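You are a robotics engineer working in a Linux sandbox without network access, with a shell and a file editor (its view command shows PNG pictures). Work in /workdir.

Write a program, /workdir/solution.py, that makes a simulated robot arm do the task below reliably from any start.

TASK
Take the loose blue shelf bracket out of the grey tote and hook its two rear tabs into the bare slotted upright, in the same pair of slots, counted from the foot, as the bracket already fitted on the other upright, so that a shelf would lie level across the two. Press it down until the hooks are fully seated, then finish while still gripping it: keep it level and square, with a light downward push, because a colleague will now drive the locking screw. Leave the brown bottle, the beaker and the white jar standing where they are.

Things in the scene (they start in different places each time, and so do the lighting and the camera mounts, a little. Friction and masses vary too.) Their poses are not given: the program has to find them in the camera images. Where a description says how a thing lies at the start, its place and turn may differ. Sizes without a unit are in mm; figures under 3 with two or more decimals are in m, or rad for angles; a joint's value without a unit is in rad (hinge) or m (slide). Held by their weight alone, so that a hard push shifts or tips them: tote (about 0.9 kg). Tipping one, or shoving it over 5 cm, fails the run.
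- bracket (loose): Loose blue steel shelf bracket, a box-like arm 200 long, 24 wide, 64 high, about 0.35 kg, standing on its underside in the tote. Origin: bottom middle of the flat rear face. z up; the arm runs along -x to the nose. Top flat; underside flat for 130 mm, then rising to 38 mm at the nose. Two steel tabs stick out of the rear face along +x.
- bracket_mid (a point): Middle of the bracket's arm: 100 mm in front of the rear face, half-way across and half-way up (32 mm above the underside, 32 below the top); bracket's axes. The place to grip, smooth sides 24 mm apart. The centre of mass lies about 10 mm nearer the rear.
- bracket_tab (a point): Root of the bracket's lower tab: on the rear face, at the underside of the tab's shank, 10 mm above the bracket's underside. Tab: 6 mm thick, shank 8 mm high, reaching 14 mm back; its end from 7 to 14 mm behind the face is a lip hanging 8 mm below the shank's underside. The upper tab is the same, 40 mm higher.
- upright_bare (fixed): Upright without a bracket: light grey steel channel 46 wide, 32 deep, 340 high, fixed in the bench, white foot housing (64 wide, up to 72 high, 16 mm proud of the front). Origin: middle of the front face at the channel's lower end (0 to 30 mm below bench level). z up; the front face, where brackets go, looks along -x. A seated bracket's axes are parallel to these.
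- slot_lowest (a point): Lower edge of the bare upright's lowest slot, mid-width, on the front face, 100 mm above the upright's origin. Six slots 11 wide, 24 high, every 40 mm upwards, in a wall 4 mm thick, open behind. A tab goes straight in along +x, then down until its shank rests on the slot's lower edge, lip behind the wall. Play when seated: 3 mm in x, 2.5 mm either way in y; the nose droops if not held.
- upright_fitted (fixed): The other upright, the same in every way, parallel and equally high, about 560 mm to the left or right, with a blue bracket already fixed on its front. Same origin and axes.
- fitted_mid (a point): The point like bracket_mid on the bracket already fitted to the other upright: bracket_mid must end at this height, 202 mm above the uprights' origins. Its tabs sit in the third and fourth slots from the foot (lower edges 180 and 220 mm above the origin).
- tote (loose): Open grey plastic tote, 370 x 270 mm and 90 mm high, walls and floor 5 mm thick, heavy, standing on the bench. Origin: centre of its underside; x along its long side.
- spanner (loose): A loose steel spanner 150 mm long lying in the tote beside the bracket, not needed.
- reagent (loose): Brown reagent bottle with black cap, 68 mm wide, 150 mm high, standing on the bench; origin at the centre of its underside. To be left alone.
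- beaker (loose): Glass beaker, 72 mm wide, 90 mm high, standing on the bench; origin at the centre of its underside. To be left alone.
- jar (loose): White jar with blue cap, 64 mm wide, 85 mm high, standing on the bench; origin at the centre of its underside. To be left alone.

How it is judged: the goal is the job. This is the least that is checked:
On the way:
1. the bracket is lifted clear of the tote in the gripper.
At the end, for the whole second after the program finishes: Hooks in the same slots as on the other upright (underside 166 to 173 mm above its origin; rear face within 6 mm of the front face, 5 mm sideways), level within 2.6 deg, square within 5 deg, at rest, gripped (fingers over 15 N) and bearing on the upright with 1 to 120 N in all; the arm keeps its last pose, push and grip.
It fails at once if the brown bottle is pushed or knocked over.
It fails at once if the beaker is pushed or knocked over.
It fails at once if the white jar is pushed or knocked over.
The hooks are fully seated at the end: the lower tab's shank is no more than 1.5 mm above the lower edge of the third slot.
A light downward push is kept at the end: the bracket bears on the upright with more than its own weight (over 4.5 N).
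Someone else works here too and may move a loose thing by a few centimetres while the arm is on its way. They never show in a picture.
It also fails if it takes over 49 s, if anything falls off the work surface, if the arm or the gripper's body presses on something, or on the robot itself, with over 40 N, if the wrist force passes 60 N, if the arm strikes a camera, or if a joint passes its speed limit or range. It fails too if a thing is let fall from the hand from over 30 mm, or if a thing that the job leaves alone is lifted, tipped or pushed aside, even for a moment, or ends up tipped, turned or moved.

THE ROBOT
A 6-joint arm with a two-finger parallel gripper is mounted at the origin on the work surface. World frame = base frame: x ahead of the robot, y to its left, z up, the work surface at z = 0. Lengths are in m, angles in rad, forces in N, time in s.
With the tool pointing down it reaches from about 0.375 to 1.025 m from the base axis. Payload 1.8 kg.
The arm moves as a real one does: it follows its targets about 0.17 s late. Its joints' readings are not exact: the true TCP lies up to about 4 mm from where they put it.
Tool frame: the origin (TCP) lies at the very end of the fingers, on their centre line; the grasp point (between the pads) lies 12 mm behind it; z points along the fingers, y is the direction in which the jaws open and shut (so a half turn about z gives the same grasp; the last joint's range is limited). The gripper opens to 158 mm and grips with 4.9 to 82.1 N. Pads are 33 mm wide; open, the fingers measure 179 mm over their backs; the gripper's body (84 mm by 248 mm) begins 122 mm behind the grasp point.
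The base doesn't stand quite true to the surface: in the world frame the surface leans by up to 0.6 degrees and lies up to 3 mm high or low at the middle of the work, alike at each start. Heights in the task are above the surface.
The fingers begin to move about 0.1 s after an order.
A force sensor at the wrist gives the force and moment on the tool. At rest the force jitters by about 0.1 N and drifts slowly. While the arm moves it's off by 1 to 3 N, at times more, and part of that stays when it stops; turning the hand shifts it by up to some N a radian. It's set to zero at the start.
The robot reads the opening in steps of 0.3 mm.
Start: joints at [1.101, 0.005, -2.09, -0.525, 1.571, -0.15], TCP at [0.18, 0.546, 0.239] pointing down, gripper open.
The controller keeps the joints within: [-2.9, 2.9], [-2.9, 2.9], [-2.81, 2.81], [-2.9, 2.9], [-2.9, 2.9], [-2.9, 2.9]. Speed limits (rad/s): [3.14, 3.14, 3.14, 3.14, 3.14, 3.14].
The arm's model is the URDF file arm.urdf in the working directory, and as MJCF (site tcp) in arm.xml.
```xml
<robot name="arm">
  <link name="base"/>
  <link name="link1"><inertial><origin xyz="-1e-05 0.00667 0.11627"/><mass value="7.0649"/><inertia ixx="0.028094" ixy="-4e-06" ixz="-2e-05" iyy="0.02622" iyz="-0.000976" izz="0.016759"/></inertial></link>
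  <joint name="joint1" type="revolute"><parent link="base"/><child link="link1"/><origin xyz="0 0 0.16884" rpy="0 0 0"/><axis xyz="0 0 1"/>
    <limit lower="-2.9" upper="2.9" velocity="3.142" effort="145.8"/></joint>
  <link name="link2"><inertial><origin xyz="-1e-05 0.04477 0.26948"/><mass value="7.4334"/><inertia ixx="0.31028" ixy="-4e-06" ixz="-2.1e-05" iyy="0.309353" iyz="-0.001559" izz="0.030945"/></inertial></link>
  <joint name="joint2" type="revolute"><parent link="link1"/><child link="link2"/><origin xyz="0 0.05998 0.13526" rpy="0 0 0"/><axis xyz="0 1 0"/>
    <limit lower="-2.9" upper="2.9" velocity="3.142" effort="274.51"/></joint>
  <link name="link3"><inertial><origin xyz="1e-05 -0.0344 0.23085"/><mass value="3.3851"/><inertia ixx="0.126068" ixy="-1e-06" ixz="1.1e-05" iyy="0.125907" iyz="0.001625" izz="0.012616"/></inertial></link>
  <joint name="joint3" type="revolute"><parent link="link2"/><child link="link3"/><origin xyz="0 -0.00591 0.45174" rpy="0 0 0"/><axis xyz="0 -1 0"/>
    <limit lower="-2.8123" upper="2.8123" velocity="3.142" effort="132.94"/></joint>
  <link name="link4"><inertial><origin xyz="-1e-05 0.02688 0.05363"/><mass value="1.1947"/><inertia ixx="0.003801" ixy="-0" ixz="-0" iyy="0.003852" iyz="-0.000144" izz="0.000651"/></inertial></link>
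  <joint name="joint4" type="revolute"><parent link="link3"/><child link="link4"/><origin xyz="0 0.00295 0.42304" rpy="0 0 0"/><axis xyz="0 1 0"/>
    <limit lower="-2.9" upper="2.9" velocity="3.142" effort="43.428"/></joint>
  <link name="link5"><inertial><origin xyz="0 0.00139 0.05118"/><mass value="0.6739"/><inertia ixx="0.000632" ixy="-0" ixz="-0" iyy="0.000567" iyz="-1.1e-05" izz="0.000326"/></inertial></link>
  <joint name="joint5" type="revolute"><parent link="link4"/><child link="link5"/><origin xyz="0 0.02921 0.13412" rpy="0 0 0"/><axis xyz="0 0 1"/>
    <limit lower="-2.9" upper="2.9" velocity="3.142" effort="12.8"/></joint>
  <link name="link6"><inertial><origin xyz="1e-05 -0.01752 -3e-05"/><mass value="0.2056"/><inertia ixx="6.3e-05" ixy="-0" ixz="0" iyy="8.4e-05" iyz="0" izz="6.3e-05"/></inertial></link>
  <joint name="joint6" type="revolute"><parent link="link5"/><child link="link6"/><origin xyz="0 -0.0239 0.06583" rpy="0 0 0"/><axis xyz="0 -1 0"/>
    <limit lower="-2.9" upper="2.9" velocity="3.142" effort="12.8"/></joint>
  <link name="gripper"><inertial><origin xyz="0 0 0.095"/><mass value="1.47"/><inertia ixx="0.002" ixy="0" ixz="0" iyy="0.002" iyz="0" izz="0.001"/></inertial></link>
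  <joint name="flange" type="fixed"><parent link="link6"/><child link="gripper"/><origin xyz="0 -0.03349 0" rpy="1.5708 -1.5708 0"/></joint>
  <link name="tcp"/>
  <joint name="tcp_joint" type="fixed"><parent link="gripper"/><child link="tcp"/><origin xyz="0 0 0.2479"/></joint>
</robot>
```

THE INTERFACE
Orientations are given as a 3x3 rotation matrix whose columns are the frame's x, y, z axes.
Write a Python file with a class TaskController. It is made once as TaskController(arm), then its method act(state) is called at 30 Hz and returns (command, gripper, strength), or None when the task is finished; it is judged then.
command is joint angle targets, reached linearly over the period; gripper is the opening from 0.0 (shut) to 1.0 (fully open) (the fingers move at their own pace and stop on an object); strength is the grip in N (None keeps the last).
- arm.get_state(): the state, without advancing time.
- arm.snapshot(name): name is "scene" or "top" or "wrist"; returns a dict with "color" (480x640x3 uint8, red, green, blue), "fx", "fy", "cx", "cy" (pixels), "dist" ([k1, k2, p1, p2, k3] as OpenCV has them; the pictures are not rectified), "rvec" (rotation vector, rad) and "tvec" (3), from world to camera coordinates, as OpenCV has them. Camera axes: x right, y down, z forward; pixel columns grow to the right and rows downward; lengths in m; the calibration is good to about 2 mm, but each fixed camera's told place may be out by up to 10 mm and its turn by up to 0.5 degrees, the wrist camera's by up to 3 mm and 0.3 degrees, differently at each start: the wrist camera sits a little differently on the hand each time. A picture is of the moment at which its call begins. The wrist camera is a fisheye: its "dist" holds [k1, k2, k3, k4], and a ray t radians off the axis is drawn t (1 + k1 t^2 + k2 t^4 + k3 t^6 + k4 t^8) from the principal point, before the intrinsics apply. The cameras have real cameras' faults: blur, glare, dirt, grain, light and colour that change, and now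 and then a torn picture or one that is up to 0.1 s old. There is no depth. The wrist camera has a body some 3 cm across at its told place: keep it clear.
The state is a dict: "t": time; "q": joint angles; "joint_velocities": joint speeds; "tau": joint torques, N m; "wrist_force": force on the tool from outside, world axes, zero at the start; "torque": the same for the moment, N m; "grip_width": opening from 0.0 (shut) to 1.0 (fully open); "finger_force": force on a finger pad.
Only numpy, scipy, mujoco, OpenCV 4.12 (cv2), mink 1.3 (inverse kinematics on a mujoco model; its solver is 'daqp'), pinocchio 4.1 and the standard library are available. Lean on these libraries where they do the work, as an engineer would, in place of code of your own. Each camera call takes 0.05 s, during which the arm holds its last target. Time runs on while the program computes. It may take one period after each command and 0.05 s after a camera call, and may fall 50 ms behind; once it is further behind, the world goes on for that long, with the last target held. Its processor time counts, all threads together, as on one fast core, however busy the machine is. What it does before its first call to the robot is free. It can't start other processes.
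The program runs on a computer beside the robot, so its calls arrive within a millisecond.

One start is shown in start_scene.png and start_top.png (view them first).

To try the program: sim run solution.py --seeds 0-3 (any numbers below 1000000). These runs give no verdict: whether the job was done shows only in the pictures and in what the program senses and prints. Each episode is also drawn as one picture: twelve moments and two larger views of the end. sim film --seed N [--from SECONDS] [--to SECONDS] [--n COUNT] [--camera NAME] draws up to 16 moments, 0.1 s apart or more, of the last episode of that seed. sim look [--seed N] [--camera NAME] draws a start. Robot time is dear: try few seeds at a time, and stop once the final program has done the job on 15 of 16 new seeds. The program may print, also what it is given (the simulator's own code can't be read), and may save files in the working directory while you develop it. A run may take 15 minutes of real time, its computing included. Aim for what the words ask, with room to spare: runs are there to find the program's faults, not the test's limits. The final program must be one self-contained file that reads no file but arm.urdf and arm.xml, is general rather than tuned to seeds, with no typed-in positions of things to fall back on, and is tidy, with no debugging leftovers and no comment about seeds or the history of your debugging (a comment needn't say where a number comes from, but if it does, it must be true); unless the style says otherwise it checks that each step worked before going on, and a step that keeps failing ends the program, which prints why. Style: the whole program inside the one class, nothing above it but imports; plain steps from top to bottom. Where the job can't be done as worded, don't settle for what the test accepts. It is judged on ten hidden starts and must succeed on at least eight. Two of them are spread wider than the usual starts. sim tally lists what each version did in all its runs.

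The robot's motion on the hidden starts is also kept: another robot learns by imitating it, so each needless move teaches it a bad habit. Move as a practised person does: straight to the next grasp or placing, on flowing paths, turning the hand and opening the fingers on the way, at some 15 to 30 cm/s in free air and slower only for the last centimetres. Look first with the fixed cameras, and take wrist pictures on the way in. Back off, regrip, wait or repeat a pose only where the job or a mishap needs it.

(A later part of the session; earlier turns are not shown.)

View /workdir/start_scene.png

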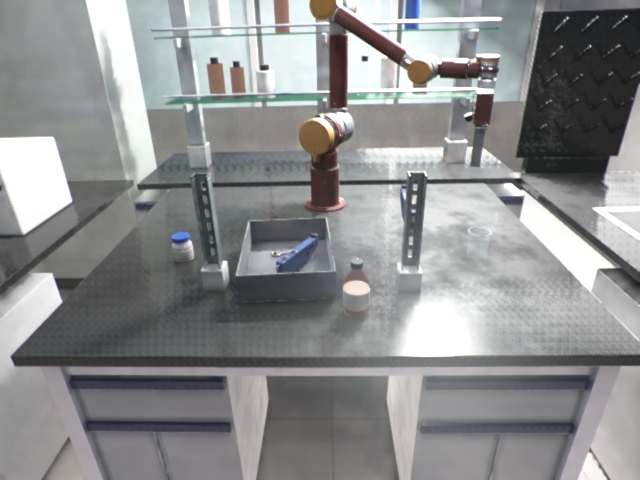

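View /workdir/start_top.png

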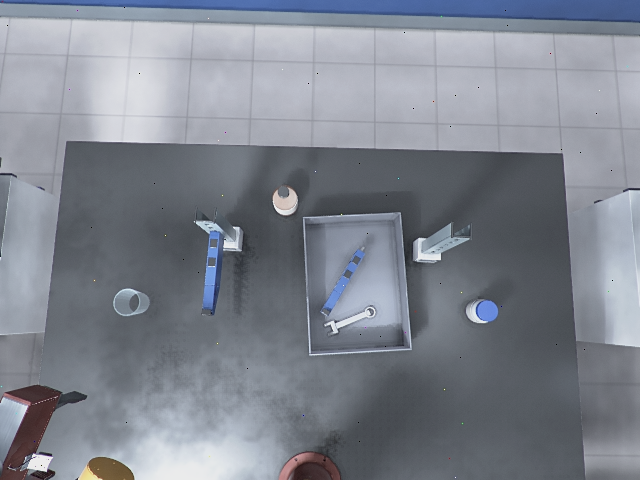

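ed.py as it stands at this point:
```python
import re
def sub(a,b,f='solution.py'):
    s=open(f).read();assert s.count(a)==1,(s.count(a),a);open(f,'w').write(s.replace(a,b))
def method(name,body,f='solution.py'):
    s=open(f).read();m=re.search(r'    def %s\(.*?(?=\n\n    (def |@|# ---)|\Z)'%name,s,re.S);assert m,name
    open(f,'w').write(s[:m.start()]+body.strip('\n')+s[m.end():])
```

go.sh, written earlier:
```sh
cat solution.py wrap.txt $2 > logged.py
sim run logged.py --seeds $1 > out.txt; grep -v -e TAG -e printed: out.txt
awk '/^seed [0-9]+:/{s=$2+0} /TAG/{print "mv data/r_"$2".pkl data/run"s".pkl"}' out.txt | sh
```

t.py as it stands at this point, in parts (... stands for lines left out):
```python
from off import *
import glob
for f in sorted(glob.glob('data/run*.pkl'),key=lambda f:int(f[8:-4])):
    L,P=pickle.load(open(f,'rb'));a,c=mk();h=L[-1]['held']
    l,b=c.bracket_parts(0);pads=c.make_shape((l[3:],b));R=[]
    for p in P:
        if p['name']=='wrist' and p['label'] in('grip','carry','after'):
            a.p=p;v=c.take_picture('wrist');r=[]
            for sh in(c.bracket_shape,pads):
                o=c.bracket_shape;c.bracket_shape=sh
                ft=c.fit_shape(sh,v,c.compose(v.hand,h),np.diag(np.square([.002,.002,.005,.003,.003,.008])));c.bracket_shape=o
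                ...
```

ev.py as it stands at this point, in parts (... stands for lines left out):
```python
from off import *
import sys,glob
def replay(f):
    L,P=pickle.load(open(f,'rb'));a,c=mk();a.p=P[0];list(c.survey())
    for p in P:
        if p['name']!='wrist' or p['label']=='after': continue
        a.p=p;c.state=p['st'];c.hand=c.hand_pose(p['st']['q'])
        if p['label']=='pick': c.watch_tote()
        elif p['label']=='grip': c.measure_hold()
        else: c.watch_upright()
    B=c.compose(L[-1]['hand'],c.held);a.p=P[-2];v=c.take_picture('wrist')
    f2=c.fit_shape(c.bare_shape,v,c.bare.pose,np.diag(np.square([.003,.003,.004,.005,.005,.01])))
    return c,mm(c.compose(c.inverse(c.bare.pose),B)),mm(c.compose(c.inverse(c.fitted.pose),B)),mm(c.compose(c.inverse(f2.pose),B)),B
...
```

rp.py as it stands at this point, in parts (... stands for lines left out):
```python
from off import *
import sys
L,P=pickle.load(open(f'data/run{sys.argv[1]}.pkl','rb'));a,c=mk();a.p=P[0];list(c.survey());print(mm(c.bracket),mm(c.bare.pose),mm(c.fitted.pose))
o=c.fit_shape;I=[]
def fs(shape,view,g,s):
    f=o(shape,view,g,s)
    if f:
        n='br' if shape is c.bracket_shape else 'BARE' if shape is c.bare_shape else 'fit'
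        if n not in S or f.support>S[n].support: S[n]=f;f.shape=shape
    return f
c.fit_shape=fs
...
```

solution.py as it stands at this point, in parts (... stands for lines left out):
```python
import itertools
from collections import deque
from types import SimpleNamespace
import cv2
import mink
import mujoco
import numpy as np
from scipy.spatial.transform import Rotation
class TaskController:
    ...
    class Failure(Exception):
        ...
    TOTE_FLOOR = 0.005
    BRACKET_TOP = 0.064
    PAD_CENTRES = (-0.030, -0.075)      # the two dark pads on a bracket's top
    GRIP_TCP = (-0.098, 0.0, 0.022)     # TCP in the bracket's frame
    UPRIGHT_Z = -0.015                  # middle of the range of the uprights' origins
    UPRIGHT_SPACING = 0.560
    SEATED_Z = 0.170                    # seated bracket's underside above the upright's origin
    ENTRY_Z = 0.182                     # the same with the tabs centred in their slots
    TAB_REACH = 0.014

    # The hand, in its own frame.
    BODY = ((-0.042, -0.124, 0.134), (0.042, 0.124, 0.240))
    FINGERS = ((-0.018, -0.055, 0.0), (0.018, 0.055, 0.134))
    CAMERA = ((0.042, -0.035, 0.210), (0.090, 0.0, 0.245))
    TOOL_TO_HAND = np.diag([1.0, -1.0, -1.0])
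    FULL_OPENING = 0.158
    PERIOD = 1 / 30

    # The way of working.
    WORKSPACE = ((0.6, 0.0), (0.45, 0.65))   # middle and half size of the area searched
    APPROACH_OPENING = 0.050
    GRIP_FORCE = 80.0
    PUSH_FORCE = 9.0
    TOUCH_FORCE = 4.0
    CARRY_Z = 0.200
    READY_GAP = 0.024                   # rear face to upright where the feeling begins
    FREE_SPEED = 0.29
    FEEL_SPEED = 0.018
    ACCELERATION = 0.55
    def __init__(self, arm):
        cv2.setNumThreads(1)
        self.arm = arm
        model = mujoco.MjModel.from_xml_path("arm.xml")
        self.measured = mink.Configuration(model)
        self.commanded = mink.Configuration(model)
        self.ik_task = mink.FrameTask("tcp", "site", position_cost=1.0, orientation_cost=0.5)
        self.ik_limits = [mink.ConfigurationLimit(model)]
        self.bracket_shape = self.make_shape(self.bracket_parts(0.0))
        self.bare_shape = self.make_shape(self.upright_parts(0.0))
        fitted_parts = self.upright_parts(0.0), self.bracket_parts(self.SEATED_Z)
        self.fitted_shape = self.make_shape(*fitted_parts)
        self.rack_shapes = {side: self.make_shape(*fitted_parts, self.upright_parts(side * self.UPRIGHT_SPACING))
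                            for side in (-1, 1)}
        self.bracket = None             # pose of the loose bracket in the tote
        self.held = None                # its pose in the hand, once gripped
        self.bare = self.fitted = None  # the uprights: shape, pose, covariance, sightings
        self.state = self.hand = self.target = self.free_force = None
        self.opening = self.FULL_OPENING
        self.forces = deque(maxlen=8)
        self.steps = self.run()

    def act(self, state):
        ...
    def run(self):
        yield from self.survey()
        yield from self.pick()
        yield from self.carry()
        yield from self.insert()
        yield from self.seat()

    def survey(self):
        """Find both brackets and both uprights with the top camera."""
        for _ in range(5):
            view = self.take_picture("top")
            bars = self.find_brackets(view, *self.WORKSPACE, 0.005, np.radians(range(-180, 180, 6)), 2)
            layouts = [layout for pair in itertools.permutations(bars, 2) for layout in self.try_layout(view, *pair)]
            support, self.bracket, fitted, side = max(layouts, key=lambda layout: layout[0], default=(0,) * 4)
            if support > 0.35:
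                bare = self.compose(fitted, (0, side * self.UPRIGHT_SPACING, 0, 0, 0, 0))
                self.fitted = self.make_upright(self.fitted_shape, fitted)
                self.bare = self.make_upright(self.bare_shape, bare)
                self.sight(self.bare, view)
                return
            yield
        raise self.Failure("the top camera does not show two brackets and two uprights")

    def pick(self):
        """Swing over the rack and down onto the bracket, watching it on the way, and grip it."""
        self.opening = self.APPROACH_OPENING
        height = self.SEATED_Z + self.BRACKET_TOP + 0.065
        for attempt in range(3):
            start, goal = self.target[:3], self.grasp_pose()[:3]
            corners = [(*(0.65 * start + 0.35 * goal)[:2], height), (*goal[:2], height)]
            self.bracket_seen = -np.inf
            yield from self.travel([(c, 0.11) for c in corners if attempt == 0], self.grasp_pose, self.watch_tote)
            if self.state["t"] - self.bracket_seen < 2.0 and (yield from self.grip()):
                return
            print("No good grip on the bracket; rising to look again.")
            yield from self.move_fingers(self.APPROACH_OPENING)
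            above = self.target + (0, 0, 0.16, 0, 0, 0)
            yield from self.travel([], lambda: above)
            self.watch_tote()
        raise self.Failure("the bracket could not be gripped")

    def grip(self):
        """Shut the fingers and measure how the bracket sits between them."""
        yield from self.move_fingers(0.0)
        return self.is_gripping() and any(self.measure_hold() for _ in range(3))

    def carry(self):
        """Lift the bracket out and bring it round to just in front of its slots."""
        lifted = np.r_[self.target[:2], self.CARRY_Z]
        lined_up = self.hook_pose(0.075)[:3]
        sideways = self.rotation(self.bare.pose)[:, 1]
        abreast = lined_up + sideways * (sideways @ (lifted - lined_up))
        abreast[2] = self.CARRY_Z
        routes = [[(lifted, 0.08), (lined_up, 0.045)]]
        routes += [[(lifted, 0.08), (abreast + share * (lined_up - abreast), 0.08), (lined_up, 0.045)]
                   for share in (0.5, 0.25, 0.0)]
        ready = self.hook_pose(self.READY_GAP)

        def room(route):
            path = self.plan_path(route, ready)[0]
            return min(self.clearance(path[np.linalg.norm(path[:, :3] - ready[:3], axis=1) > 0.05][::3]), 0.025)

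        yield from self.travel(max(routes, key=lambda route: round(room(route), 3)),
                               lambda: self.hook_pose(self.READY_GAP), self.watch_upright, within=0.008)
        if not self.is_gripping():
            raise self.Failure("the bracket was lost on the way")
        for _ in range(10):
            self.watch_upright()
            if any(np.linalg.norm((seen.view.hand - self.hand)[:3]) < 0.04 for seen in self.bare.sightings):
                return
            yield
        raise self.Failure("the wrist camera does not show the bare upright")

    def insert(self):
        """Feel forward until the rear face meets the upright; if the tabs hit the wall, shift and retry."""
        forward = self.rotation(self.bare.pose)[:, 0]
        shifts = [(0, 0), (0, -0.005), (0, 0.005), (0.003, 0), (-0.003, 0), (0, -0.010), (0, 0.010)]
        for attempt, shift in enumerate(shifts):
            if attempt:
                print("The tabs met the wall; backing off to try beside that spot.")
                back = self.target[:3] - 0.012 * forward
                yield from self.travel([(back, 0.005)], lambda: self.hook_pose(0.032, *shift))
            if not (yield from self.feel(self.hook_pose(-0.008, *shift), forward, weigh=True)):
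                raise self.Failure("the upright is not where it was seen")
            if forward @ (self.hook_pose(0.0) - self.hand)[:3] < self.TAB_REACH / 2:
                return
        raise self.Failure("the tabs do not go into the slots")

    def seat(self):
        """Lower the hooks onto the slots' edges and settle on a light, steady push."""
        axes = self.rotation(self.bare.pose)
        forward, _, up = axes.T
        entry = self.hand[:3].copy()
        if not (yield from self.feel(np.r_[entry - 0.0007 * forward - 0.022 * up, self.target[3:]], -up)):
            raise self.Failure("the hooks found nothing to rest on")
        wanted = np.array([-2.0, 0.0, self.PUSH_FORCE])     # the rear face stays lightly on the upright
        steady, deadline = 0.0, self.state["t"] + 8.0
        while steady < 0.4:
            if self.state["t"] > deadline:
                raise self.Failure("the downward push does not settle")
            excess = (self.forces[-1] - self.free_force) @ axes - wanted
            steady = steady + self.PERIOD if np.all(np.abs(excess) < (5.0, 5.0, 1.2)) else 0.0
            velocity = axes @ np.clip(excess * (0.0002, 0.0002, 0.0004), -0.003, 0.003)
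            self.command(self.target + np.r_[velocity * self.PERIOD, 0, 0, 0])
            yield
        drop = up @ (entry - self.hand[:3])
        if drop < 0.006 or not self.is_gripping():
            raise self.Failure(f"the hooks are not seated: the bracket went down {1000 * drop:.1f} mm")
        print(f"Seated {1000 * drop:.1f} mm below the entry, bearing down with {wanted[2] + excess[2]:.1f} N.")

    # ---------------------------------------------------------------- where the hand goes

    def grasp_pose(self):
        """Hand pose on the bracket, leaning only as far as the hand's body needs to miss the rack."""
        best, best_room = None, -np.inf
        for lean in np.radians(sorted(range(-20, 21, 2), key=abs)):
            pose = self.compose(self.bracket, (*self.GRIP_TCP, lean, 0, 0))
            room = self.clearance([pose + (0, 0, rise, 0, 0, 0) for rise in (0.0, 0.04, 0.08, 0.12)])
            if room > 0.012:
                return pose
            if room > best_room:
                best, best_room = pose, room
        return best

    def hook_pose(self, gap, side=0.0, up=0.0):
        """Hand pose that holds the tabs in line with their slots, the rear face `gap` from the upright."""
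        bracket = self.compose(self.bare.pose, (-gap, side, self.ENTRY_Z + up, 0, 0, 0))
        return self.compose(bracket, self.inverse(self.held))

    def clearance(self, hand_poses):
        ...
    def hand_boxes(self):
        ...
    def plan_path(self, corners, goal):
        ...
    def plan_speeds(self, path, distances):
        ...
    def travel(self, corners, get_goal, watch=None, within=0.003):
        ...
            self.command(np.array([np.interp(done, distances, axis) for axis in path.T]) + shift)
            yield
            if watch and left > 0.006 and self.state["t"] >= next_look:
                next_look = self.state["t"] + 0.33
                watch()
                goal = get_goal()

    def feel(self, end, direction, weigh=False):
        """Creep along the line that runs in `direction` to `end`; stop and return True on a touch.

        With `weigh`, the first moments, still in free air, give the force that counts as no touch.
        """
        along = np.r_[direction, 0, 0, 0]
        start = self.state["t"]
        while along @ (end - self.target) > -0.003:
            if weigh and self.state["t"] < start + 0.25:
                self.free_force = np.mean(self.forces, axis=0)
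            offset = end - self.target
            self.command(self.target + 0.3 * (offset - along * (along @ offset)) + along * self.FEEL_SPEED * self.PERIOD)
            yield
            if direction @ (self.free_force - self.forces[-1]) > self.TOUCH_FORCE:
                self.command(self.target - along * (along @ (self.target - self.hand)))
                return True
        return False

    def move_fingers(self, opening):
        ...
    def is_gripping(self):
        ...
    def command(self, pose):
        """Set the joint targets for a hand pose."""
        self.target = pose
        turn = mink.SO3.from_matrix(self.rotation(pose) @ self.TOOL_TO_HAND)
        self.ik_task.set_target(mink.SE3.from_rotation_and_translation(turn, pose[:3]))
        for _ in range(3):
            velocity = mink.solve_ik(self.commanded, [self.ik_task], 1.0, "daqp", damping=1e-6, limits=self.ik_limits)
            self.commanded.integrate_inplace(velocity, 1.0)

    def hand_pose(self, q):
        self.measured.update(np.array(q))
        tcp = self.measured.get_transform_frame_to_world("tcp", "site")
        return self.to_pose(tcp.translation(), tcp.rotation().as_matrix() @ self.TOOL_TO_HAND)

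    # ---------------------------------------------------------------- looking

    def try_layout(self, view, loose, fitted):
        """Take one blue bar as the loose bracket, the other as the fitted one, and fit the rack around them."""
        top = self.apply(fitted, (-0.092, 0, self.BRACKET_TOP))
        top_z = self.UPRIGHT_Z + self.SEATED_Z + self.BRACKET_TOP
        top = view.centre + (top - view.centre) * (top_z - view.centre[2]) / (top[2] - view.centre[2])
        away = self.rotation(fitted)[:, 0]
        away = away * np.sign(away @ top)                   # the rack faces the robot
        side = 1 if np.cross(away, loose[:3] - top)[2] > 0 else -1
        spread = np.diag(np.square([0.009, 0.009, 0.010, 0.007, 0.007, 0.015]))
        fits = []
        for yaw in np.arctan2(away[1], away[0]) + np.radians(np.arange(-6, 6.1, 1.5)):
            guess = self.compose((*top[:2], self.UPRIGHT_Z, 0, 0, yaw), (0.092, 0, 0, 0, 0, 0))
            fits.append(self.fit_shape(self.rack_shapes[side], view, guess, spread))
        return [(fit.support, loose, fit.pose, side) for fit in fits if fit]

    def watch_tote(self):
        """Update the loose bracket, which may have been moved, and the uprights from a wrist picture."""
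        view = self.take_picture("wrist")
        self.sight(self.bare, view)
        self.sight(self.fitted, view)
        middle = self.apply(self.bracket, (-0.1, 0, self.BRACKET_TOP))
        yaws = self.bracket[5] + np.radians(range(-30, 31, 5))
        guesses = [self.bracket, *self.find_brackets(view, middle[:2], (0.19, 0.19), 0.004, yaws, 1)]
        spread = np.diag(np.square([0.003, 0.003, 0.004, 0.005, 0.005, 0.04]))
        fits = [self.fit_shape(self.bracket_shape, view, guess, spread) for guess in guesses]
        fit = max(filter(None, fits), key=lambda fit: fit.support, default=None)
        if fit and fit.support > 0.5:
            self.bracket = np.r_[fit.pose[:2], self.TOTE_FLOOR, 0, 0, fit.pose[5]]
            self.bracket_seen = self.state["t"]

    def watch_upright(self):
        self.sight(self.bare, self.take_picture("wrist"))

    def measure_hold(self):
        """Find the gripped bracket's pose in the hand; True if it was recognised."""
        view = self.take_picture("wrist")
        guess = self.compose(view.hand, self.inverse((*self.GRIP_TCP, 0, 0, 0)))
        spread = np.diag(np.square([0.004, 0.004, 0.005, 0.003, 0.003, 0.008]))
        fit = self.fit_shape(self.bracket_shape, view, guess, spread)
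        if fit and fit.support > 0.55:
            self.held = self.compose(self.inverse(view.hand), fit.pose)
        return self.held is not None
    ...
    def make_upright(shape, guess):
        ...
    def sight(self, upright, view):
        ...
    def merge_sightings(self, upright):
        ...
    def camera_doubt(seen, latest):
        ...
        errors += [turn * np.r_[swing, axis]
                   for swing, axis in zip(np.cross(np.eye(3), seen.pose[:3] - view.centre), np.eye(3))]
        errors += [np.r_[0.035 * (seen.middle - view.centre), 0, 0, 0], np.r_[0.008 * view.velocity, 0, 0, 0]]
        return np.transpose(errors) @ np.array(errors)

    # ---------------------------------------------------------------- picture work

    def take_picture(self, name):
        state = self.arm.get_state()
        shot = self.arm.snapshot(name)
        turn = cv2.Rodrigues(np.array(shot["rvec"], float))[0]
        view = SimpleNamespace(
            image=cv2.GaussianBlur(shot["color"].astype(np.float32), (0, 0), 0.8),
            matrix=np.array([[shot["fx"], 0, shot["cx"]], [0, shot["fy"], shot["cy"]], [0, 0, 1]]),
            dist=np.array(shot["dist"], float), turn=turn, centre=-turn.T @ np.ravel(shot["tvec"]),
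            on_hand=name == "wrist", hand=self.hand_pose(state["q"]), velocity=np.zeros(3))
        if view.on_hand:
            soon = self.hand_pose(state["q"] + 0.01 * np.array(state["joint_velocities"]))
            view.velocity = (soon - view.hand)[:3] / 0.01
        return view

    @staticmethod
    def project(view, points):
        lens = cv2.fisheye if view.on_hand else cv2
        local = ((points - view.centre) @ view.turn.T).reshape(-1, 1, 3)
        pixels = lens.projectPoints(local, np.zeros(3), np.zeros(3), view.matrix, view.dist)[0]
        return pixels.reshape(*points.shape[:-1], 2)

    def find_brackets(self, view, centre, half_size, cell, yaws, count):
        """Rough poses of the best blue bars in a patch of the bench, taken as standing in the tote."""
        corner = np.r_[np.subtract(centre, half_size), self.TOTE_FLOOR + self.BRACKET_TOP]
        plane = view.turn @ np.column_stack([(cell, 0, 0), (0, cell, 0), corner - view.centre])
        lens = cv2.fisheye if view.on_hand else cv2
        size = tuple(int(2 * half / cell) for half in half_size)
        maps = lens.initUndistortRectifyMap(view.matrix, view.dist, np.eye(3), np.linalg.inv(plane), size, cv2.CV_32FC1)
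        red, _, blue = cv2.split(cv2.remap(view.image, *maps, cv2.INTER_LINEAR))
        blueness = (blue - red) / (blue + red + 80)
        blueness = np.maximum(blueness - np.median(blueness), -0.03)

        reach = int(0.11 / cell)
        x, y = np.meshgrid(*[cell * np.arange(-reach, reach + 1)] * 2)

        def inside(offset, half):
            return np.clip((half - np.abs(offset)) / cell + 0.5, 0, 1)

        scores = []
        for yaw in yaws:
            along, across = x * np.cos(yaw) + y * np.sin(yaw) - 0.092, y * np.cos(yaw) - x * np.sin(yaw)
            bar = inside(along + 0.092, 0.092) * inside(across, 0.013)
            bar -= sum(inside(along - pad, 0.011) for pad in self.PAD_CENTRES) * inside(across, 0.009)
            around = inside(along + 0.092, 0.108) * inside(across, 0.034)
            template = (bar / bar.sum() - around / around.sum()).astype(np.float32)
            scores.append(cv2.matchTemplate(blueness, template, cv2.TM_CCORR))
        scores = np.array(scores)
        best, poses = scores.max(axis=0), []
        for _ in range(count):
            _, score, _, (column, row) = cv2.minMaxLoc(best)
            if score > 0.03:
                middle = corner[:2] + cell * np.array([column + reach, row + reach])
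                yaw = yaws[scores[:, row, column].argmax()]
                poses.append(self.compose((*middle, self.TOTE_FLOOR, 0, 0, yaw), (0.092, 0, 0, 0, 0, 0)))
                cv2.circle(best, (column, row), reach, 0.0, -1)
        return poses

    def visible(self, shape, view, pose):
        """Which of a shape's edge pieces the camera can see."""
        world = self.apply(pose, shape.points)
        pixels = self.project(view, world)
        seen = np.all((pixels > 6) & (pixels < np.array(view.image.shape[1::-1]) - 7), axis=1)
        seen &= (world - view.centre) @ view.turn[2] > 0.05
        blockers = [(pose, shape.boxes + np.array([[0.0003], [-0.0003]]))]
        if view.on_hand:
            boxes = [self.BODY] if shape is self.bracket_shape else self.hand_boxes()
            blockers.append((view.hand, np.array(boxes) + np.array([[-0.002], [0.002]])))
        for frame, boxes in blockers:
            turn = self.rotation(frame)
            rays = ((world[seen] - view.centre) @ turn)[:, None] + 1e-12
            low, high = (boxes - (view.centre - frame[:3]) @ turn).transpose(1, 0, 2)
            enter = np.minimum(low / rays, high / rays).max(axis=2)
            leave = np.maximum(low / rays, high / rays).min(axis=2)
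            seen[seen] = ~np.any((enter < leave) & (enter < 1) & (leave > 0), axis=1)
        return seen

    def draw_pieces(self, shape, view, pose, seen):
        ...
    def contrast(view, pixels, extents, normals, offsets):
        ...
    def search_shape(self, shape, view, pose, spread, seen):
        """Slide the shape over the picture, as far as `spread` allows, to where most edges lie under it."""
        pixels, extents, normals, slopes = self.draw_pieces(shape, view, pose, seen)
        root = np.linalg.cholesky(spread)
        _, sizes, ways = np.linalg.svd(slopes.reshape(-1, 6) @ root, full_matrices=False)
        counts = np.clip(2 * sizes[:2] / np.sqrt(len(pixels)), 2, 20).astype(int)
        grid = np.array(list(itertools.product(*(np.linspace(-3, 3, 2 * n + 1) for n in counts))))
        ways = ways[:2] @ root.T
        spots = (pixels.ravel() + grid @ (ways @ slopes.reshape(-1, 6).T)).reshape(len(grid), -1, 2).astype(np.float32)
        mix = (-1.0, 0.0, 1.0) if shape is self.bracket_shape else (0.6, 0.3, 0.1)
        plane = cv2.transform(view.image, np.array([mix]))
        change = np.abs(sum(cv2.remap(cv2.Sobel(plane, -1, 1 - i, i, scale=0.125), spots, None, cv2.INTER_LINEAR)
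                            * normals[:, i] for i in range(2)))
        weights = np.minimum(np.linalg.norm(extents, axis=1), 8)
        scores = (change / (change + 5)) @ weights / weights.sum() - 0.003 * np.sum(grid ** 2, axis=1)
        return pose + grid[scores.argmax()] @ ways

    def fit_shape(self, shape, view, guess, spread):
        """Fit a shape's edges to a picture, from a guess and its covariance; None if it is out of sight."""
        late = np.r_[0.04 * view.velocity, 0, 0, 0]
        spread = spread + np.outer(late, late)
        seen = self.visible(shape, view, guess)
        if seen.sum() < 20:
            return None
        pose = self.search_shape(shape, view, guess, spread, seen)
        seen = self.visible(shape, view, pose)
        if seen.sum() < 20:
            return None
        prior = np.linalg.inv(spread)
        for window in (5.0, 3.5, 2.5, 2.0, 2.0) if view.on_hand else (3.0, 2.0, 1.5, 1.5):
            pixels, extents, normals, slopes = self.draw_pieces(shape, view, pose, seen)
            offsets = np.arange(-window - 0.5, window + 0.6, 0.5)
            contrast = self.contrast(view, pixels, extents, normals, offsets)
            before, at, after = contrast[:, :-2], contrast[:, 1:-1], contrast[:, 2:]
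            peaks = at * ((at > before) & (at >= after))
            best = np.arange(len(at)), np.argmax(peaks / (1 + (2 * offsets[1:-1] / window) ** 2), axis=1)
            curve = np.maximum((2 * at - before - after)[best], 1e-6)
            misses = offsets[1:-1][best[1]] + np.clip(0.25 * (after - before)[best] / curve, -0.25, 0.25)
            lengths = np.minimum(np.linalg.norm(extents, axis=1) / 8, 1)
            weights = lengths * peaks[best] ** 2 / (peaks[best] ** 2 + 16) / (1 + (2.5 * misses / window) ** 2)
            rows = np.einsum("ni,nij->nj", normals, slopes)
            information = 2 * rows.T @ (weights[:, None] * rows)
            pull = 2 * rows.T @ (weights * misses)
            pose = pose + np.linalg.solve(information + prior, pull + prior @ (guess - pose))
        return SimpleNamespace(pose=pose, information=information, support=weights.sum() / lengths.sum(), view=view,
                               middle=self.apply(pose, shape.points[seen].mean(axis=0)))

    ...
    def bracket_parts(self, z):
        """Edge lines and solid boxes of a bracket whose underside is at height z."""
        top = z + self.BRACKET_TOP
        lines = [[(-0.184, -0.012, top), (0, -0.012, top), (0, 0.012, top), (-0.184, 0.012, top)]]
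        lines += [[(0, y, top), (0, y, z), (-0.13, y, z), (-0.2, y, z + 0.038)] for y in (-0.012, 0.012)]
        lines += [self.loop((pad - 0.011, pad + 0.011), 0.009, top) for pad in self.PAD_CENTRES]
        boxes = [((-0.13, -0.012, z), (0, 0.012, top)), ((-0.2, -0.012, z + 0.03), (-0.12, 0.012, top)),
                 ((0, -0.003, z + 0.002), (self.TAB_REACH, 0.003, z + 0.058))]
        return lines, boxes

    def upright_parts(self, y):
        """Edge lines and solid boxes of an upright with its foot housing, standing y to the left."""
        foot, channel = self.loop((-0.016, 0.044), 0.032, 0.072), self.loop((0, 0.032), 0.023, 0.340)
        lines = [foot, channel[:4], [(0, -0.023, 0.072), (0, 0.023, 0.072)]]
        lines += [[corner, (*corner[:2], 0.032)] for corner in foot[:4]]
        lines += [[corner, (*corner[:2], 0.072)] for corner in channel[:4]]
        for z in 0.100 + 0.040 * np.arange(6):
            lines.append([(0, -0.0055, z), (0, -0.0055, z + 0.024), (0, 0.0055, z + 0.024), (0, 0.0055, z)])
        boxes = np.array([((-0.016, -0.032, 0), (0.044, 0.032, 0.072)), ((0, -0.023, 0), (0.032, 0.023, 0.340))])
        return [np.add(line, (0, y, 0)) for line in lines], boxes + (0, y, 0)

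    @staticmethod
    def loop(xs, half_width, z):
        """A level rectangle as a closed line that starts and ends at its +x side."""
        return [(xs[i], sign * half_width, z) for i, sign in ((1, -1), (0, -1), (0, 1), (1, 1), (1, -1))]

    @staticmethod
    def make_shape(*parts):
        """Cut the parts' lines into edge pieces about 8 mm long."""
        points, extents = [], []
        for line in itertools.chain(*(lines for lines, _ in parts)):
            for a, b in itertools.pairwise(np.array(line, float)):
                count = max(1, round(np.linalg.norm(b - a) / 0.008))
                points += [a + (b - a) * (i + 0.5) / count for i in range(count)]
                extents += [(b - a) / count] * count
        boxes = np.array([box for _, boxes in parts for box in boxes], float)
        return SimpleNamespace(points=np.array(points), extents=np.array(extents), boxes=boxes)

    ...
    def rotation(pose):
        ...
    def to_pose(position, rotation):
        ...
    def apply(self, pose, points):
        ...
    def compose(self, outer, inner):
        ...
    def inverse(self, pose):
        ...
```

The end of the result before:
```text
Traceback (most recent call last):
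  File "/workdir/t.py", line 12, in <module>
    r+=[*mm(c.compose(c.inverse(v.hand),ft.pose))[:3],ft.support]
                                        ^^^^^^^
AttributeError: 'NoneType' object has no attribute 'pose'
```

```bash
cd /workdir; sed -i 's/c.make_shape((l\[3:\],b))/c.make_shape((l[3:]*2,b))/' t.py; python3 t.py
```

```text
data/run0.pkl 
 y [-2.1 -2.  -1.8  0.6 -1.9 -1.9 -1.8 -1.8 -1.9 -2.  -1.8 -1.9 -1.9] 
 x [98.2 98.1 97.7 97.8 97.5 97.8 97.7 97.7 97.7 97.6 97.6 97.7 97.7] 
 z [-25.9 -27.9 -28.3 -28.2 -26.8 -25.  -23.4 -24.  -22.7 -24.1 -24.9 -25.6 -25. ] 
 zp [-26.8 -27.9 -28.3 -24.1 -27.4 -28.6 -27.8 -28.5 -27.4 -27.2 -28.  -27.7 -26.5] 0.5
[(50.0, 0), (50.0, 0), (50.0, 0), (50.0, 0), (46.4, 0), (39.8, 0), (31.3, 0), (23.7, 80), (23.7, 80), (23.7, 80)]
data/run1.pkl 
 y [-0.3 -0.3 -0.3 -0.3 -0.3 -0.4 -0.4 -0.3 -0.3 -0.3 -0.2] 
 x [97.7 97.8 97.8 97.8 97.8 97.8 97.8 97.8 97.9 97.8 97.6] 
 z [-27.4 -27.8 -28.4 -26.6 -25.7 -27.4 -26.9 -26.5 -26.3 -26.7 -27.1] 
 zp [-27.7 -27.8 -27.8 -27.7 -27.9 -28.2 -28.1 -28.6 -27.9 -28.2 -28.4] 0.82
[(50.0, 0), (50.0, 0), (50.0, 0), (50.0, 0), (46.4, 0), (39.8, 0), (31.3, 0), (23.7, 80), (23.7, 80), (23.7, 80)]
data/run2.pkl 
 y [-2.6 -2.5 -2.5 -2.5 -2.5 -2.5 -2.5 -2.5 -2.5 -2.6 -2.6 -2.5 -2.6 -2.5 -2.6] 
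 x [98.  98.1 98.1 98.1 98.2 98.3 98.1 98.1 98.  98.1 98.1 98.1 98.1 98.1 98. ] 
 z [-27.8 -27.5 -26.5 -26.5 -27.  -27.  -28.4 -28.4 -27.2 -28.4 -28.2 -28.3 -28.2 -28.1 -28.1] 
 zp [-26.5 -27.2 -27.3 -27.2 -26.9 -26.9 -27.7 -27.6 -27.5 -27.  -27.  -27.  -27.  -27.4 -27.4] 0.62
[(50.0, 0), (50.0, 0), (50.0, 0), (50.0, 0), (46.4, 0), (39.8, 0), (31.3, 0), (23.7, 79), (23.7, 80), (23.7, 80)]
data/run9.pkl 
 y [-3.  -3.1 -3.  -3.  -2.9 -3.1 -3.1 -3.1 -3.1 -3. ] 
 x [98.1 98.  97.9 98.  98.1 97.9 98.  97.9 98.  97.7] 
 z [-25.4 -25.  -24.9 -24.2 -24.6 -24.1 -24.9 -25.1 -25.5 -25. ] 
 zp [-24.7 -24.9 -25.6 -25.6 -25.2 -24.8 -24.6 -24.7 -25.3 -24.9] 0.74
[(50.0, 0), (50.0, 0), (50.0, 0), (50.0, 0), (46.4, 0), (39.8, 0), (31.3, 0), (23.7, 79), (23.7, 80), (23.7, 80)]
data/run10.pkl 
 y [0.5 0.5 0.6 0.6 0.6 0.6 0.5 0.6 0.6 0.6] 
 x [97.7 97.7 97.7 97.7 97.7 97.7 97.7 97.7 97.7 97.6] 
 z [-29.8 -29.9 -28.9 -28.8 -28.5 -27.8 -27.8 -27.5 -28.7 -28.2] 
 zp [-29.2 -29.3 -29.7 -29.7 -29.6 -29.5 -29.6 -29.4 -29.5 -28.7] 0.92
[(50.0, 0), (50.0, 0), (50.0, 0), (50.0, 0), (46.4, 0), (39.8, 0), (31.3, 0), (23.7, 78), (23.7, 80)]
data/run11.pkl 
 y [-2.7 -2.6 -2.6 -2.6 -2.4 -2.4 -2.5 -2.5 -2.5 -2.4] 
 x [98.1 98.1 98.  98.  97.8 97.8 97.8 97.8 97.9 97.7] 
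 z [-24.7 -27.3 -27.7 -27.5 -29.2 -29.3 -28.1 -28.6 -28.9 -28.6] 
 zp [-28.1 -28.4 -28.9 -28.7 -29.2 -29.8 -29.7 -29.7 -29.4 -30.3] 0.78
[(50.0, 0), (50.0, 0), (50.0, 0), (50.0, 0), (46.4, 0), (39.8, 0), (31.6, 4), (23.7, 80), (23.7, 80), (23.7, 80)]
data/run12.pkl 
 y [-1.5 -1.5 -1.5 -1.5 -1.6 -1.6 -1.6 -1.8 -1.7 -1.6 -1.5] 
 x [98.3 98.3 98.2 98.2 98.2 98.2 98.2 98.2 98.2 98.2 98.1] 
 z [-24.8 -24.  -23.6 -23.6 -24.7 -24.8 -24.4 -24.6 -23.7 -24.4 -25.1] 
 zp [-24.9 -25.  -25.2 -25.4 -25.5 -25.5 -25.4 -25.1 -25.3 -25.4 -25.2] 0.86
[(50.0, 0), (50.0, 0), (50.0, 0), (50.0, 0), (46.4, 0), (39.8, 0), (31.3, 0), (23.7, 79), (23.7, 80), (23.7, 80)]
data/run13.pkl 
 y [-3.2 -3.2 -3.3 -3.3 -3.3 -3.3 -3.3 -3.2 -3.2 -3.3] 
 x [98.  98.  98.  98.  98.  98.  98.  98.  98.  97.9] 
 z [-24.1 -24.5 -24.6 -24.8 -24.2 -24.3 -23.8 -22.9 -24.5 -24.8] 
 zp [-25.8 -26.  -25.9 -26.3 -26.3 -25.9 -25.9 -25.9 -25.9 -25.6] 0.88
[(50.0, 0), (50.0, 0), (50.0, 0), (50.0, 0), (46.4, 0), (39.8, 0), (31.6, 0), (23.7, 80), (23.7, 80), (23.7, 80)]
data/run14.pkl 
 y [-2.1 -2.2 -2.2 -2.1 -2.2 -2.2 -2.2 -2.2 -2.2 -2.2 -2.3 -2.1 -2.5] 
 x [98.1 98.2 98.1 97.9 98.1 98.1 97.9 97.9 98.  97.9 97.9 97.9 97.9] 
 z [-25.5 -24.7 -24.7 -24.8 -25.3 -25.3 -24.3 -25.  -25.6 -26.1 -25.6 -25.9 -25. ] 
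 zp [-25.8 -25.6 -26.1 -26.5 -26.  -26.6 -26.2 -26.  -26.4 -26.6 -25.2 -26.5 -25. ] 0.83
[(50.0, 0), (50.0, 0), (50.0, 0), (50.0, 0), (46.4, 0), (39.8, 0), (31.6, 0), (24.0, 79), (24.0, 79), (24.0, 79)]
```

```bash
cd /workdir; python3 - <<'E'
from ed import *
method('watch_upright','''
    def watch_upright(self):
        """Update the bare upright and the held bracket from one wrist picture."""
        view = self.take_picture("wrist")
        self.sight(self.bare, view)
        self.measure_hold(view)
''')
method('measure_hold','''
    def measure_hold(self, view):
        """Find the gripped bracket's pose in the hand, by its outline and then by its crisper pads."""
        pose = self.compose(view.hand, self.inverse((*self.GRIP_TCP, 0, 0, 0)))
        for shape, sigma in ((self.bracket_shape, 0.004), (self.pads_shape, 0.001)):
            spread = np.diag(np.square([sigma, sigma, 0.005, 0.002, 0.003, 0.008]))
            fit = self.fit_shape(shape, view, pose, spread, may_lag=False)
            if fit is None or fit.support < 0.35:
                return False
            pose = fit.pose
        self.holds.append(self.compose(self.inverse(view.hand), pose))
        self.held = np.median(self.holds, axis=0)
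        return True
''')
sub('self.measure_hold() for','self.measure_hold(self.take_picture("wrist")) for')
sub('view, guess, spread):','view, guess, spread, may_lag=True):');sub('0.04 * view.velocity,','0.04 * may_lag * view.velocity,')
sub('''self.make_shape(self.bracket_parts(0.0))
''','''self.make_shape(self.bracket_parts(0.0), blue=True)
        self.pads_shape = self.make_shape((self.pad_lines(0.0), self.bracket_shape.boxes), blue=True, piece=0.004)
''')
sub('''        self.bare = self.fitted = None''','''        self.holds = []                 # the measurements of that pose
        self.bare = self.fitted = None''')
sub('''        lines += [self.loop((pad - 0.011, pad + 0.011), 0.009, top) for pad in self.PAD_CENTRES]
''','''        lines += self.pad_lines(z)
''')
sub('''    def upright_parts''','''    def pad_lines(self, z):
        return [self.loop((pad - 0.011, pad + 0.011), 0.009, z + self.BRACKET_TOP) for pad in self.PAD_CENTRES]

    def upright_parts''')
sub('make_shape(*parts):','make_shape(*parts, blue=False, piece=0.008):');sub('into edge pieces about 8 mm long.','into short edge pieces; a blue shape is searched for by its colour.');sub('(b - a) / 0.008','(b - a) / piece');sub('boxes=boxes)','boxes=boxes, blue=blue)')
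s=open('solution.py').read().replace('shape is self.bracket_shape','shape.blue');open('solution.py','w').write(s)
method('take_picture','''
    def take_picture(self, name):
        """A smoothed picture with its camera; a wrist picture gets the pose that the hand had when it was exposed."""
        state = self.arm.get_state()
        shot = self.arm.snapshot(name)
        turn = cv2.Rodrigues(np.array(shot["rvec"], float))[0]
        view = SimpleNamespace(
            image=cv2.GaussianBlur(shot["color"].astype(np.float32), (0, 0), 0.8),
            matrix=np.array([[shot["fx"], 0, shot["cx"]], [0, shot["fy"], shot["cy"]], [0, 0, 1]]),
            dist=np.array(shot["dist"], float), turn=turn, centre=-turn.T @ np.ravel(shot["tvec"]),
            on_hand=name == "wrist", hand=self.hand_pose(state["q"]), velocity=np.zeros(3))
        if view.on_hand:
            before = self.hand_pose(state["q"] - self.PICTURE_LAG * np.array(state["joint_velocities"]))
            back = self.compose(before, self.inverse(view.hand))
            centre = self.apply(back, view.centre)
            view.velocity = (view.centre - centre) / self.PICTURE_LAG
            view.hand, view.centre, view.turn = before, centre, turn @ self.rotation(back).T
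        return view
''')
sub('    PERIOD = 1 / 30\n','    PERIOD = 1 / 30\n    PICTURE_LAG = 0.008\n')
sub('c.measure_hold()','c.measure_hold(c.take_picture("wrist"))','ev.py');sub('c.measure_hold()','c.measure_hold(c.take_picture("wrist"))','rp.py')
sub('def fs(shape,view,g,s):\n    f=o(shape,view,g,s)','def fs(shape,view,g,s,**k):\n    f=o(shape,view,g,s,**k)','rp.py');sub('shape is c.bracket_shape','shape.blue','rp.py')
method('seat','''
    def seat(self):
        """Slide the bracket down the upright until the hooks rest, and settle on a light, steady push."""
        axes = self.rotation(self.bare.pose)
        forward, _, up = axes.T
        entry = self.hand[:3].copy()
        for depth, speed in ((0.006, self.FEEL_SPEED), (0.022, self.FEEL_SPEED / 2)):
            below = np.r_[entry - 0.0012 * forward - depth * up, self.target[3:]]
            if (yield from self.feel(below, -up, speed)):
                break
        else:
            raise self.Failure("the hooks found nothing to rest on")
        least, most = self.BEARING_FORCE
        steady, deadline = 0.0, self.state["t"] + 8.0
        while steady < 0.5:
            if self.state["t"] > deadline:
                raise self.Failure("the downward push does not settle")
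            bearing = up @ (self.forces[-1] - self.free_force)
            steady = steady + self.PERIOD if least < bearing < most else 0.0
            rise = 0.004 * (int(bearing > most - 1.0) - int(bearing < least + 1.0)) * self.PERIOD
            self.command(self.target + np.r_[rise * up, 0, 0, 0])
            yield
        drop = up @ (entry - self.hand[:3])
        if drop < 0.007 or not self.is_gripping():
            raise self.Failure(f"the hooks are not seated: the bracket went down {1000 * drop:.1f} mm")
        print(f"Seated {1000 * drop:.1f} mm below the entry, bearing down with {bearing:.1f} N.")
''')
sub('PUSH_FORCE = 9.0','BEARING_FORCE = (7.5, 15.0)         # N on the upright at the end, the bracket\'s weight included')
sub('def feel(self, end, direction, weigh','def feel(self, end, direction, speed, weigh');sub('along * self.FEEL_SPEED * self.PERIOD','along * speed * self.PERIOD');sub('(end - self.target) > -0.003','(end - self.target) > 0')
sub('self.hook_pose(-0.008, *shift), forward, weigh','self.hook_pose(-0.012, *shift), forward, self.FEEL_SPEED, weigh')
E
cat > t.py <<'E'
from ev import *
from multiprocessing import Pool
F=sorted(glob.glob('data/run*.pkl'),key=lambda f:int(f[8:-4]))
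def one(a):
    T.PICTURE_LAG=a[1];c,e,e2,e3,B=replay(a[0]);ag=[]
    for u in(c.bare,c.fitted):
      for s in u.sightings:
        H=s.information@np.linalg.inv(np.eye(6)+c.camera_doubt(s,s.view)@s.information);d=s.pose-u.pose;ag.append(1/(1+d@H@d/12))
    return e[2],(B-c.fitted.pose)[2]*1e3,np.mean(ag)*100
for lag in(-.005,1e-4,.004,.008,.012,.018):
    with Pool(4) as p: R=np.array(p.map(one,[(f,lag) for f in F])).T
    print(lag,R[0],R[1],R.mean(1),R.std(1))
E
OMP_NUM_THREADS=1 python3 t.py
```

```text
-0.005 [167.2 167.  167.  168.3 166.8 168.9 167.4 167.7 164.8] [161.7 168.4 167.5 170.6 171.2 157.2 167.5 170.1 169.1] [167.3 167.   60.1] [1.1 4.4 7.6]
0.0001 [166.3 167.6 167.1 169.  166.7 169.1 168.  168.2 165.9] [161.6 169.3 167.3 170.2 169.8 157.5 168.2 170.3 169.9] [167.5 167.1  63.3] [1.1 4.3 9.1]
0.004 [166.5 168.1 167.4 169.3 166.9 169.1 168.5 168.5 166.7] [161.8 169.9 166.2 171.6 168.5 156.6 169.2 170.9 170.5] [167.9 167.2  64.2] [1.  4.7 9.2]
0.008 [166.5 168.7 167.9 169.6 167.1 169.5 169.  168.4 167.6] [161.9 170.1 166.1 172.1 168.1 161.9 168.5 171.5 171.3] [168.3 167.9  63.4] [1.  3.7 9.8]
0.012 [166.8 169.4 168.2 168.9 167.1 169.8 169.2 168.3 168.5] [161.7 170.1 166.3 172.7 167.7 162.  169.5 171.7 171.8] [168.5 168.2  60.4] [1.  3.9 8.6]
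0.018 [167.2 169.4 168.9 168.5 167.3 170.1 169.9 168.6 170. ] [161.9 170.6 164.7 173.2 166.3 161.8 170.4 171.6 172.8] [168.9 168.1  56.1] [1.  4.3 6.7]
```

```bash
cd /workdir; python3 - <<'E'
from ed import *
sub('    PICTURE_LAG = 0.008\n','''    PICTURE_LAG = 0.005                 # s by which a usual wrist picture trails the joint readings
    HEIGHT_BIAS = 0.0018                # the wrist pictures put the upright this much too high
''')
sub('self.ENTRY_Z + up, 0','self.ENTRY_Z - self.HEIGHT_BIAS + up, 0')
method('survey','''
    def survey(self):
        """Find both brackets and both uprights with the top camera."""
        for count in (2, 2, 3, 3, 4):
            view = self.take_picture("top")
            bars = self.find_brackets(view, *self.WORKSPACE, 0.005, np.radians(range(-180, 180, 6)), count)
            layouts = [self.fit_layout(view, *pair) for pair in itertools.permutations(bars, 2)]
            layouts.sort(key=lambda layout: -layout.support)
            if layouts and layouts[0].support > max(0.3, 1.15 * layouts[-1].support):
                best = layouts[0]
                bare = self.compose(best.fitted, (0, best.side * self.UPRIGHT_SPACING, 0, 0, 0, 0))
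                self.bracket = best.loose
                self.fitted = self.make_upright(self.fitted_shape, best.fitted)
                self.bare = self.make_upright(self.bare_shape, bare)
                self.sight(self.bare, view)
                return
            yield
        raise self.Failure("the top camera does not show two brackets and two uprights")
''')
sub('def try_layout','def fit_layout')
sub('''        fits = []
        for yaw in''','''        layout = SimpleNamespace(loose=loose, fitted=None, side=side, support=0.0)
        for yaw in''')
sub('''            fits.append(self.fit_shape(self.rack_shapes[side], view, guess, spread))
        return [(fit.support, loose, fit.pose, side) for fit in fits if fit]''','''            fit = self.fit_shape(self.rack_shapes[side], view, guess, spread)
            if fit and fit.support > layout.support:
                layout.fitted, layout.support = fit.pose, fit.support
        return layout''')
method('pick','''
    def pick(self):
        """Swing over the rack and down onto the bracket, watching it on the way, and grip it."""
        self.opening = self.APPROACH_OPENING
        grasp = self.grasp_pose()
        early = 0.65 * self.target[:2] + 0.35 * grasp[:2]
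        routes = [[(np.r_[early, z], 0.11), (np.r_[grasp[:2], z], 0.11)] for z in self.SWING_HEIGHTS]
        route = self.choose_route(routes, grasp)
        for _ in range(3):
            arrived = yield from self.travel(route, self.grasp_pose, self.watch_tote,
                                             may_close_in=lambda: self.state["t"] - self.bracket_seen < 0.9)
            if arrived and (yield from self.grip()):
                return
            print("No good grip on the bracket; rising to look again.")
            yield from self.move_fingers(self.APPROACH_OPENING)
            above = np.r_[self.target[:2], self.CARRY_Z, self.target[3:]]
            yield from self.travel([], lambda: above, bump=45.0)
            route = []
        raise self.Failure("the bracket could not be gripped")
''')
method('carry','''
    def carry(self):
        """Lift the bracket out and bring it round to glide straight at its slots."""
        lifted = np.r_[self.target[:2], self.CARRY_Z]
        lined_up = self.hook_pose(0.075)[:3]
        sideways = self.rotation(self.bare.pose)[:, 1]
        abreast = lined_up + sideways * (sideways @ (lifted - lined_up))
        abreast[2] = self.CARRY_Z
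        routes = [[(lifted, 0.08), (lined_up, 0.04)]]
        routes += [[(lifted, 0.08), (abreast + share * (lined_up - abreast), 0.08), (lined_up, 0.04)]
                   for share in (0.5, 0.25, 0.0)]
        route = self.choose_route(routes, self.hook_pose(self.READY_GAP))
        if not (yield from self.travel(route, lambda: self.hook_pose(self.READY_GAP), self.watch_upright, within=0.008)):
            raise self.Failure("the bracket ran into something on the way")
        if not self.is_gripping():
            raise self.Failure("the bracket was lost on the way")
        for _ in range(10):
            self.watch_upright()
            if any(np.linalg.norm((seen.view.hand - self.hand)[:3]) < 0.08 for seen in self.bare.sightings):
                return
            yield
        raise self.Failure("the wrist camera does not show the bare upright")
''')
sub('for rise in (0.0, 0.04, 0.08, 0.12)])','for rise in (0.0, 0.04, 0.08, 0.12)]).min()')
method('clearance','''
    def choose_route(self, routes, goal):
        """The shortest route that keeps well clear of the rack."""
        def cost(route):
            path, distances = self.plan_path(route, goal)
            return distances[-1] * (1 + 300 * np.mean(np.maximum(0.035 - self.clearance(path[::2]), 0)))

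        return min(routes, key=cost)

    def clearance(self, hand_poses):
        """For each pose, the least distance from the hand and what it holds to the rack, up to 5 cm."""
        rack = np.vstack([self.apply(thing.pose, thing.shape.points) for thing in (self.bare, self.fitted)])
        low, high = np.array([self.CAMERA, *self.hand_boxes()]).transpose(1, 0, 2)
        least = []
        for pose in hand_poses:
            near = rack[np.linalg.norm(rack[:, :2] - pose[:2], axis=1) < 0.22]
            points = ((near - pose[:3]) @ self.rotation(pose))[:, None]
            least.append(np.linalg.norm(points - np.clip(points, low, high), axis=2).min(initial=0.05))
        return np.array(least)
''')
sub('''    CARRY_Z =''','''    SWING_HEIGHTS = (0.30, 0.34, 0.39)  # from just over the fitted bracket to over the uprights
    CARRY_Z =''')
method('travel','''
    def travel(self, corners, get_goal, watch=None, may_close_in=lambda: True, within=0.003, bump=18.0):
        """Move along a rounded path, calling `watch` on the way and bending towards the goal as it changes.

        Returns True once the hand is `within` the goal, or False on meeting a force over `bump`.
        """
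        planned = goal = get_goal()
        path, distances = self.plan_path(corners, planned)
        speeds = self.plan_speeds(path, distances)
        done, next_look, deadline = 0.0, self.state["t"] + 0.6, self.state["t"] + 12.0
        eased, shift = np.zeros(6), np.zeros(6)
        while done < distances[-1] or np.linalg.norm((self.hand - goal)[:3]) > within:
            if self.state["t"] > deadline:
                raise self.Failure("the arm does not reach its goal" if may_close_in() else "the goal is not in sight")
            if np.linalg.norm(self.forces[-1]) > bump:
                self.command(self.hand)
                return False
            left = distances[-1] - done
            off_line = np.linalg.norm((goal - planned - shift)[:2])
            pace = 1.0 if off_line < 0.005 and may_close_in() else np.clip((left - 0.06) / 0.06, 0, 1)
            done = min(done + pace * np.interp(done, distances, speeds) * self.PERIOD, distances[-1])
            eased += 0.26 * (goal - planned - eased)
            shift += 0.26 * (eased - shift)
            self.command(np.array([np.interp(done, distances, axis) for axis in path.T]) + shift)
            yield
            if watch and (left > 0.006 or pace == 0) and self.state["t"] >= next_look:
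                next_look = self.state["t"] + 0.33
                watch()
                goal = get_goal()
        return True
''')
sub('''            self.commanded.integrate_inplace(velocity, 1.0)
''','''            self.commanded.integrate_inplace(velocity, 1.0)
        if np.linalg.norm(self.ik_task.compute_error(self.commanded)) > 0.08:
            raise self.Failure("the pose that the job needs is out of the arm's reach")
''')
sub('[0.003, 0.003, 0.004, 0.005, 0.005, 0.04]','[0.006, 0.006, 0.004, 0.005, 0.005, 0.04]');sub('fit.support > 0.5:','fit.support > 0.4:')
sub('''        self.held = None ''','''        self.bracket_seen = -np.inf     # when the wrist camera last showed it
        self.held = None ''')
sub('''                yield from self.travel([(back, 0.005)], lambda: self.hook_pose(0.032, *shift))
''','''                if not (yield from self.travel([(back, 0.005)], lambda: self.hook_pose(0.032, *shift), bump=45.0)):
                    raise self.Failure("the tabs are jammed")
''')
E
cat > st.py <<'E'
from ev import *
for s in range(int(sys.argv[1]),int(sys.argv[2])+1):
    f=f'data/run{s}.pkl';L,P=pickle.load(open(f,'rb'))
    if L[-1]['held'] is None: print(s,'nohold');continue
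    c,e,e2,e3,B=replay(f);R=c.rotation(c.bare.pose)
    F=np.array([(l['st']['wrist_force']-l['f0'])@R for l in L if l['phase']=='after'])
    b=np.array([l['br'] for l in L if l['br'] is not None]);cl=c.clearance([l['hand'] for l in L if l['phase']=='carry' and np.linalg.norm((l['hand']-L[-1]['hand'])[:2])>.07]).min();c.held=None
    cp=c.clearance([l['hand'] for l in L if l['phase']=='pick']).min();j=np.linalg.norm(np.diff(b[:,:2],axis=0),axis=1)
    print(s,'final',e,'ye %.1f'%(e[1]-e3[1]),'F',F.mean(0),'Fz %.1f-%.1f'%(F[:,2].min(),F[:,2].max()),'peak',[round(max(np.linalg.norm(l['st']['wrist_force']) for l in L if l['phase']==k)) for k in('pick','grip','carry')],'clr %d %d'%(cp*1e3,cl*1e3),'lean %d'%np.degrees([l['target'][3] for l in L if l['phase']=='grip'][0]),'jumps',[(round(L[i]['st']['t'],1),round(j[i]*1e3)) for i in np.where(j>.008)[0]])
E
sh go.sh 38-45 | grep -v drawn; python3 st.py 38 45
```

```text
seed 38: ran (15.65 s, 0.23 s of it while the program computed)
  peaks (forces smoothed over 0.04 s; joint_speed as a share of its limit): {'wrist_N': 13.99, 'joint_speed': 0.38}
    Seated 9.9 mm below the entry, bearing down with 11.6 N.
    end t=13.2
seed 39: ran (15.04 s, 0.21 s of it while the program computed)
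  peaks (forces smoothed over 0.04 s; joint_speed as a share of its limit): {'wrist_N': 19.08, 'joint_speed': 0.32}
    Seated 10.1 mm below the entry, bearing down with 13.1 N.
    end t=12.5
seed 40: ran (14.83 s, 0.23 s of it while the program computed)
  peaks (forces smoothed over 0.04 s; joint_speed as a share of its limit): {'wrist_N': 13.91, 'joint_speed': 0.38}
    Seated 9.4 mm below the entry, bearing down with 7.6 N.
    end t=12.3
seed 41: ran (14.75 s, 0.22 s of it while the program computed)
  peaks (forces smoothed over 0.04 s; joint_speed as a share of its limit): {'wrist_N': 12.71, 'joint_speed': 0.5}
    Seated 11.7 mm below the entry, bearing down with 12.1 N.
    end t=12.2
seed 42: ran (14.45 s, 0.23 s of it while the program computed)
  peaks (forces smoothed over 0.04 s; joint_speed as a share of its limit): {'wrist_N': 8.89, 'joint_speed': 0.31}
    Seated 10.3 mm below the entry, bearing down with 8.8 N.
    end t=11.9
seed 43: ran (14.43 s, 0.22 s of it while the program computed)
  peaks (forces smoothed over 0.04 s; joint_speed as a share of its limit): {'wrist_N': 14.05, 'joint_speed': 0.26}
    Seated 9.8 mm below the entry, bearing down with 8.4 N.
    end t=11.9
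seed 44: ran (14.6 s, 0.22 s of it while the program computed)
  peaks (forces smoothed over 0.04 s; joint_speed as a share of its limit): {'wrist_N': 12.27, 'joint_speed': 0.28}
    Seated 10.6 mm below the entry, bearing down with 8.0 N.
    end t=12.1
seed 45: ran (16.02 s, 0.24 s of it while the program computed)
  peaks (forces smoothed over 0.04 s; joint_speed as a share of its limit): {'wrist_N': 20.15, 'joint_speed': 0.24}
    Seated 11.4 mm below the entry, bearing down with 12.5 N.
    end t=13.5
8 run
38 final [ -0.3   0.2 169.6  -0.   -0.2  -0.1] ye -0.2 F [-11.2  -3.7  11.8] Fz 11.5-11.9 peak [4, 3, 7] clr 35 36 lean 0 jumps [(2.0, 12)]
39 final [  0.6  -1.3 169.5  -0.3   0.1   0.1] ye -0.3 F [-16.4   4.5  13.3] Fz 13.0-13.6 peak [4, 2, 6] clr 31 31 lean 0 jumps []
40 final [  0.3  -2.1 170.1  -0.4   0.1   0.1] ye -0.8 F [-13.2   2.8   7.9] Fz 7.6-8.0 peak [4, 2, 6] clr 50 50 lean 0 jumps [(2.0, 20)]
41 final [  0.9  -0.5 167.9   0.   -0.2  -0.1] ye -0.0 F [-9.8 -2.2 12.2] Fz 12.0-12.5 peak [4, 3, 6] clr 50 50 lean 0 jumps [(2.0, 12)]
42 final [  0.2  -0.4 169.5   0.   -0.1  -0.1] ye -0.2 F [-7.6 -1.3  8.6] Fz 8.4-8.8 peak [4, 1, 7] clr 50 50 lean 0 jumps [(2.0, 9)]
43 final [ -0.4   0.6 169.6   0.1   0.1  -0. ] ye -0.0 F [-12.9  -0.9   8.4] Fz 8.1-8.7 peak [4, 2, 6] clr 50 50 lean 0 jumps []
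44 final [  0.6  -0.3 169.8  -0.   -0.2  -0. ] ye -0.0 F [-9.4 -1.1 10.7] Fz 8.0-11.3 peak [7, 2, 7] clr 50 50 lean 0 jumps [(2.0, 12)]
45 final [  0.5   1.1 167.7   0.2   0.   -0. ] ye 0.1 F [-18.5  -2.   12.4] Fz 12.1-12.6 peak [4, 2, 8] clr 50 45 lean 0 jumps [(2.0, 15)]
```

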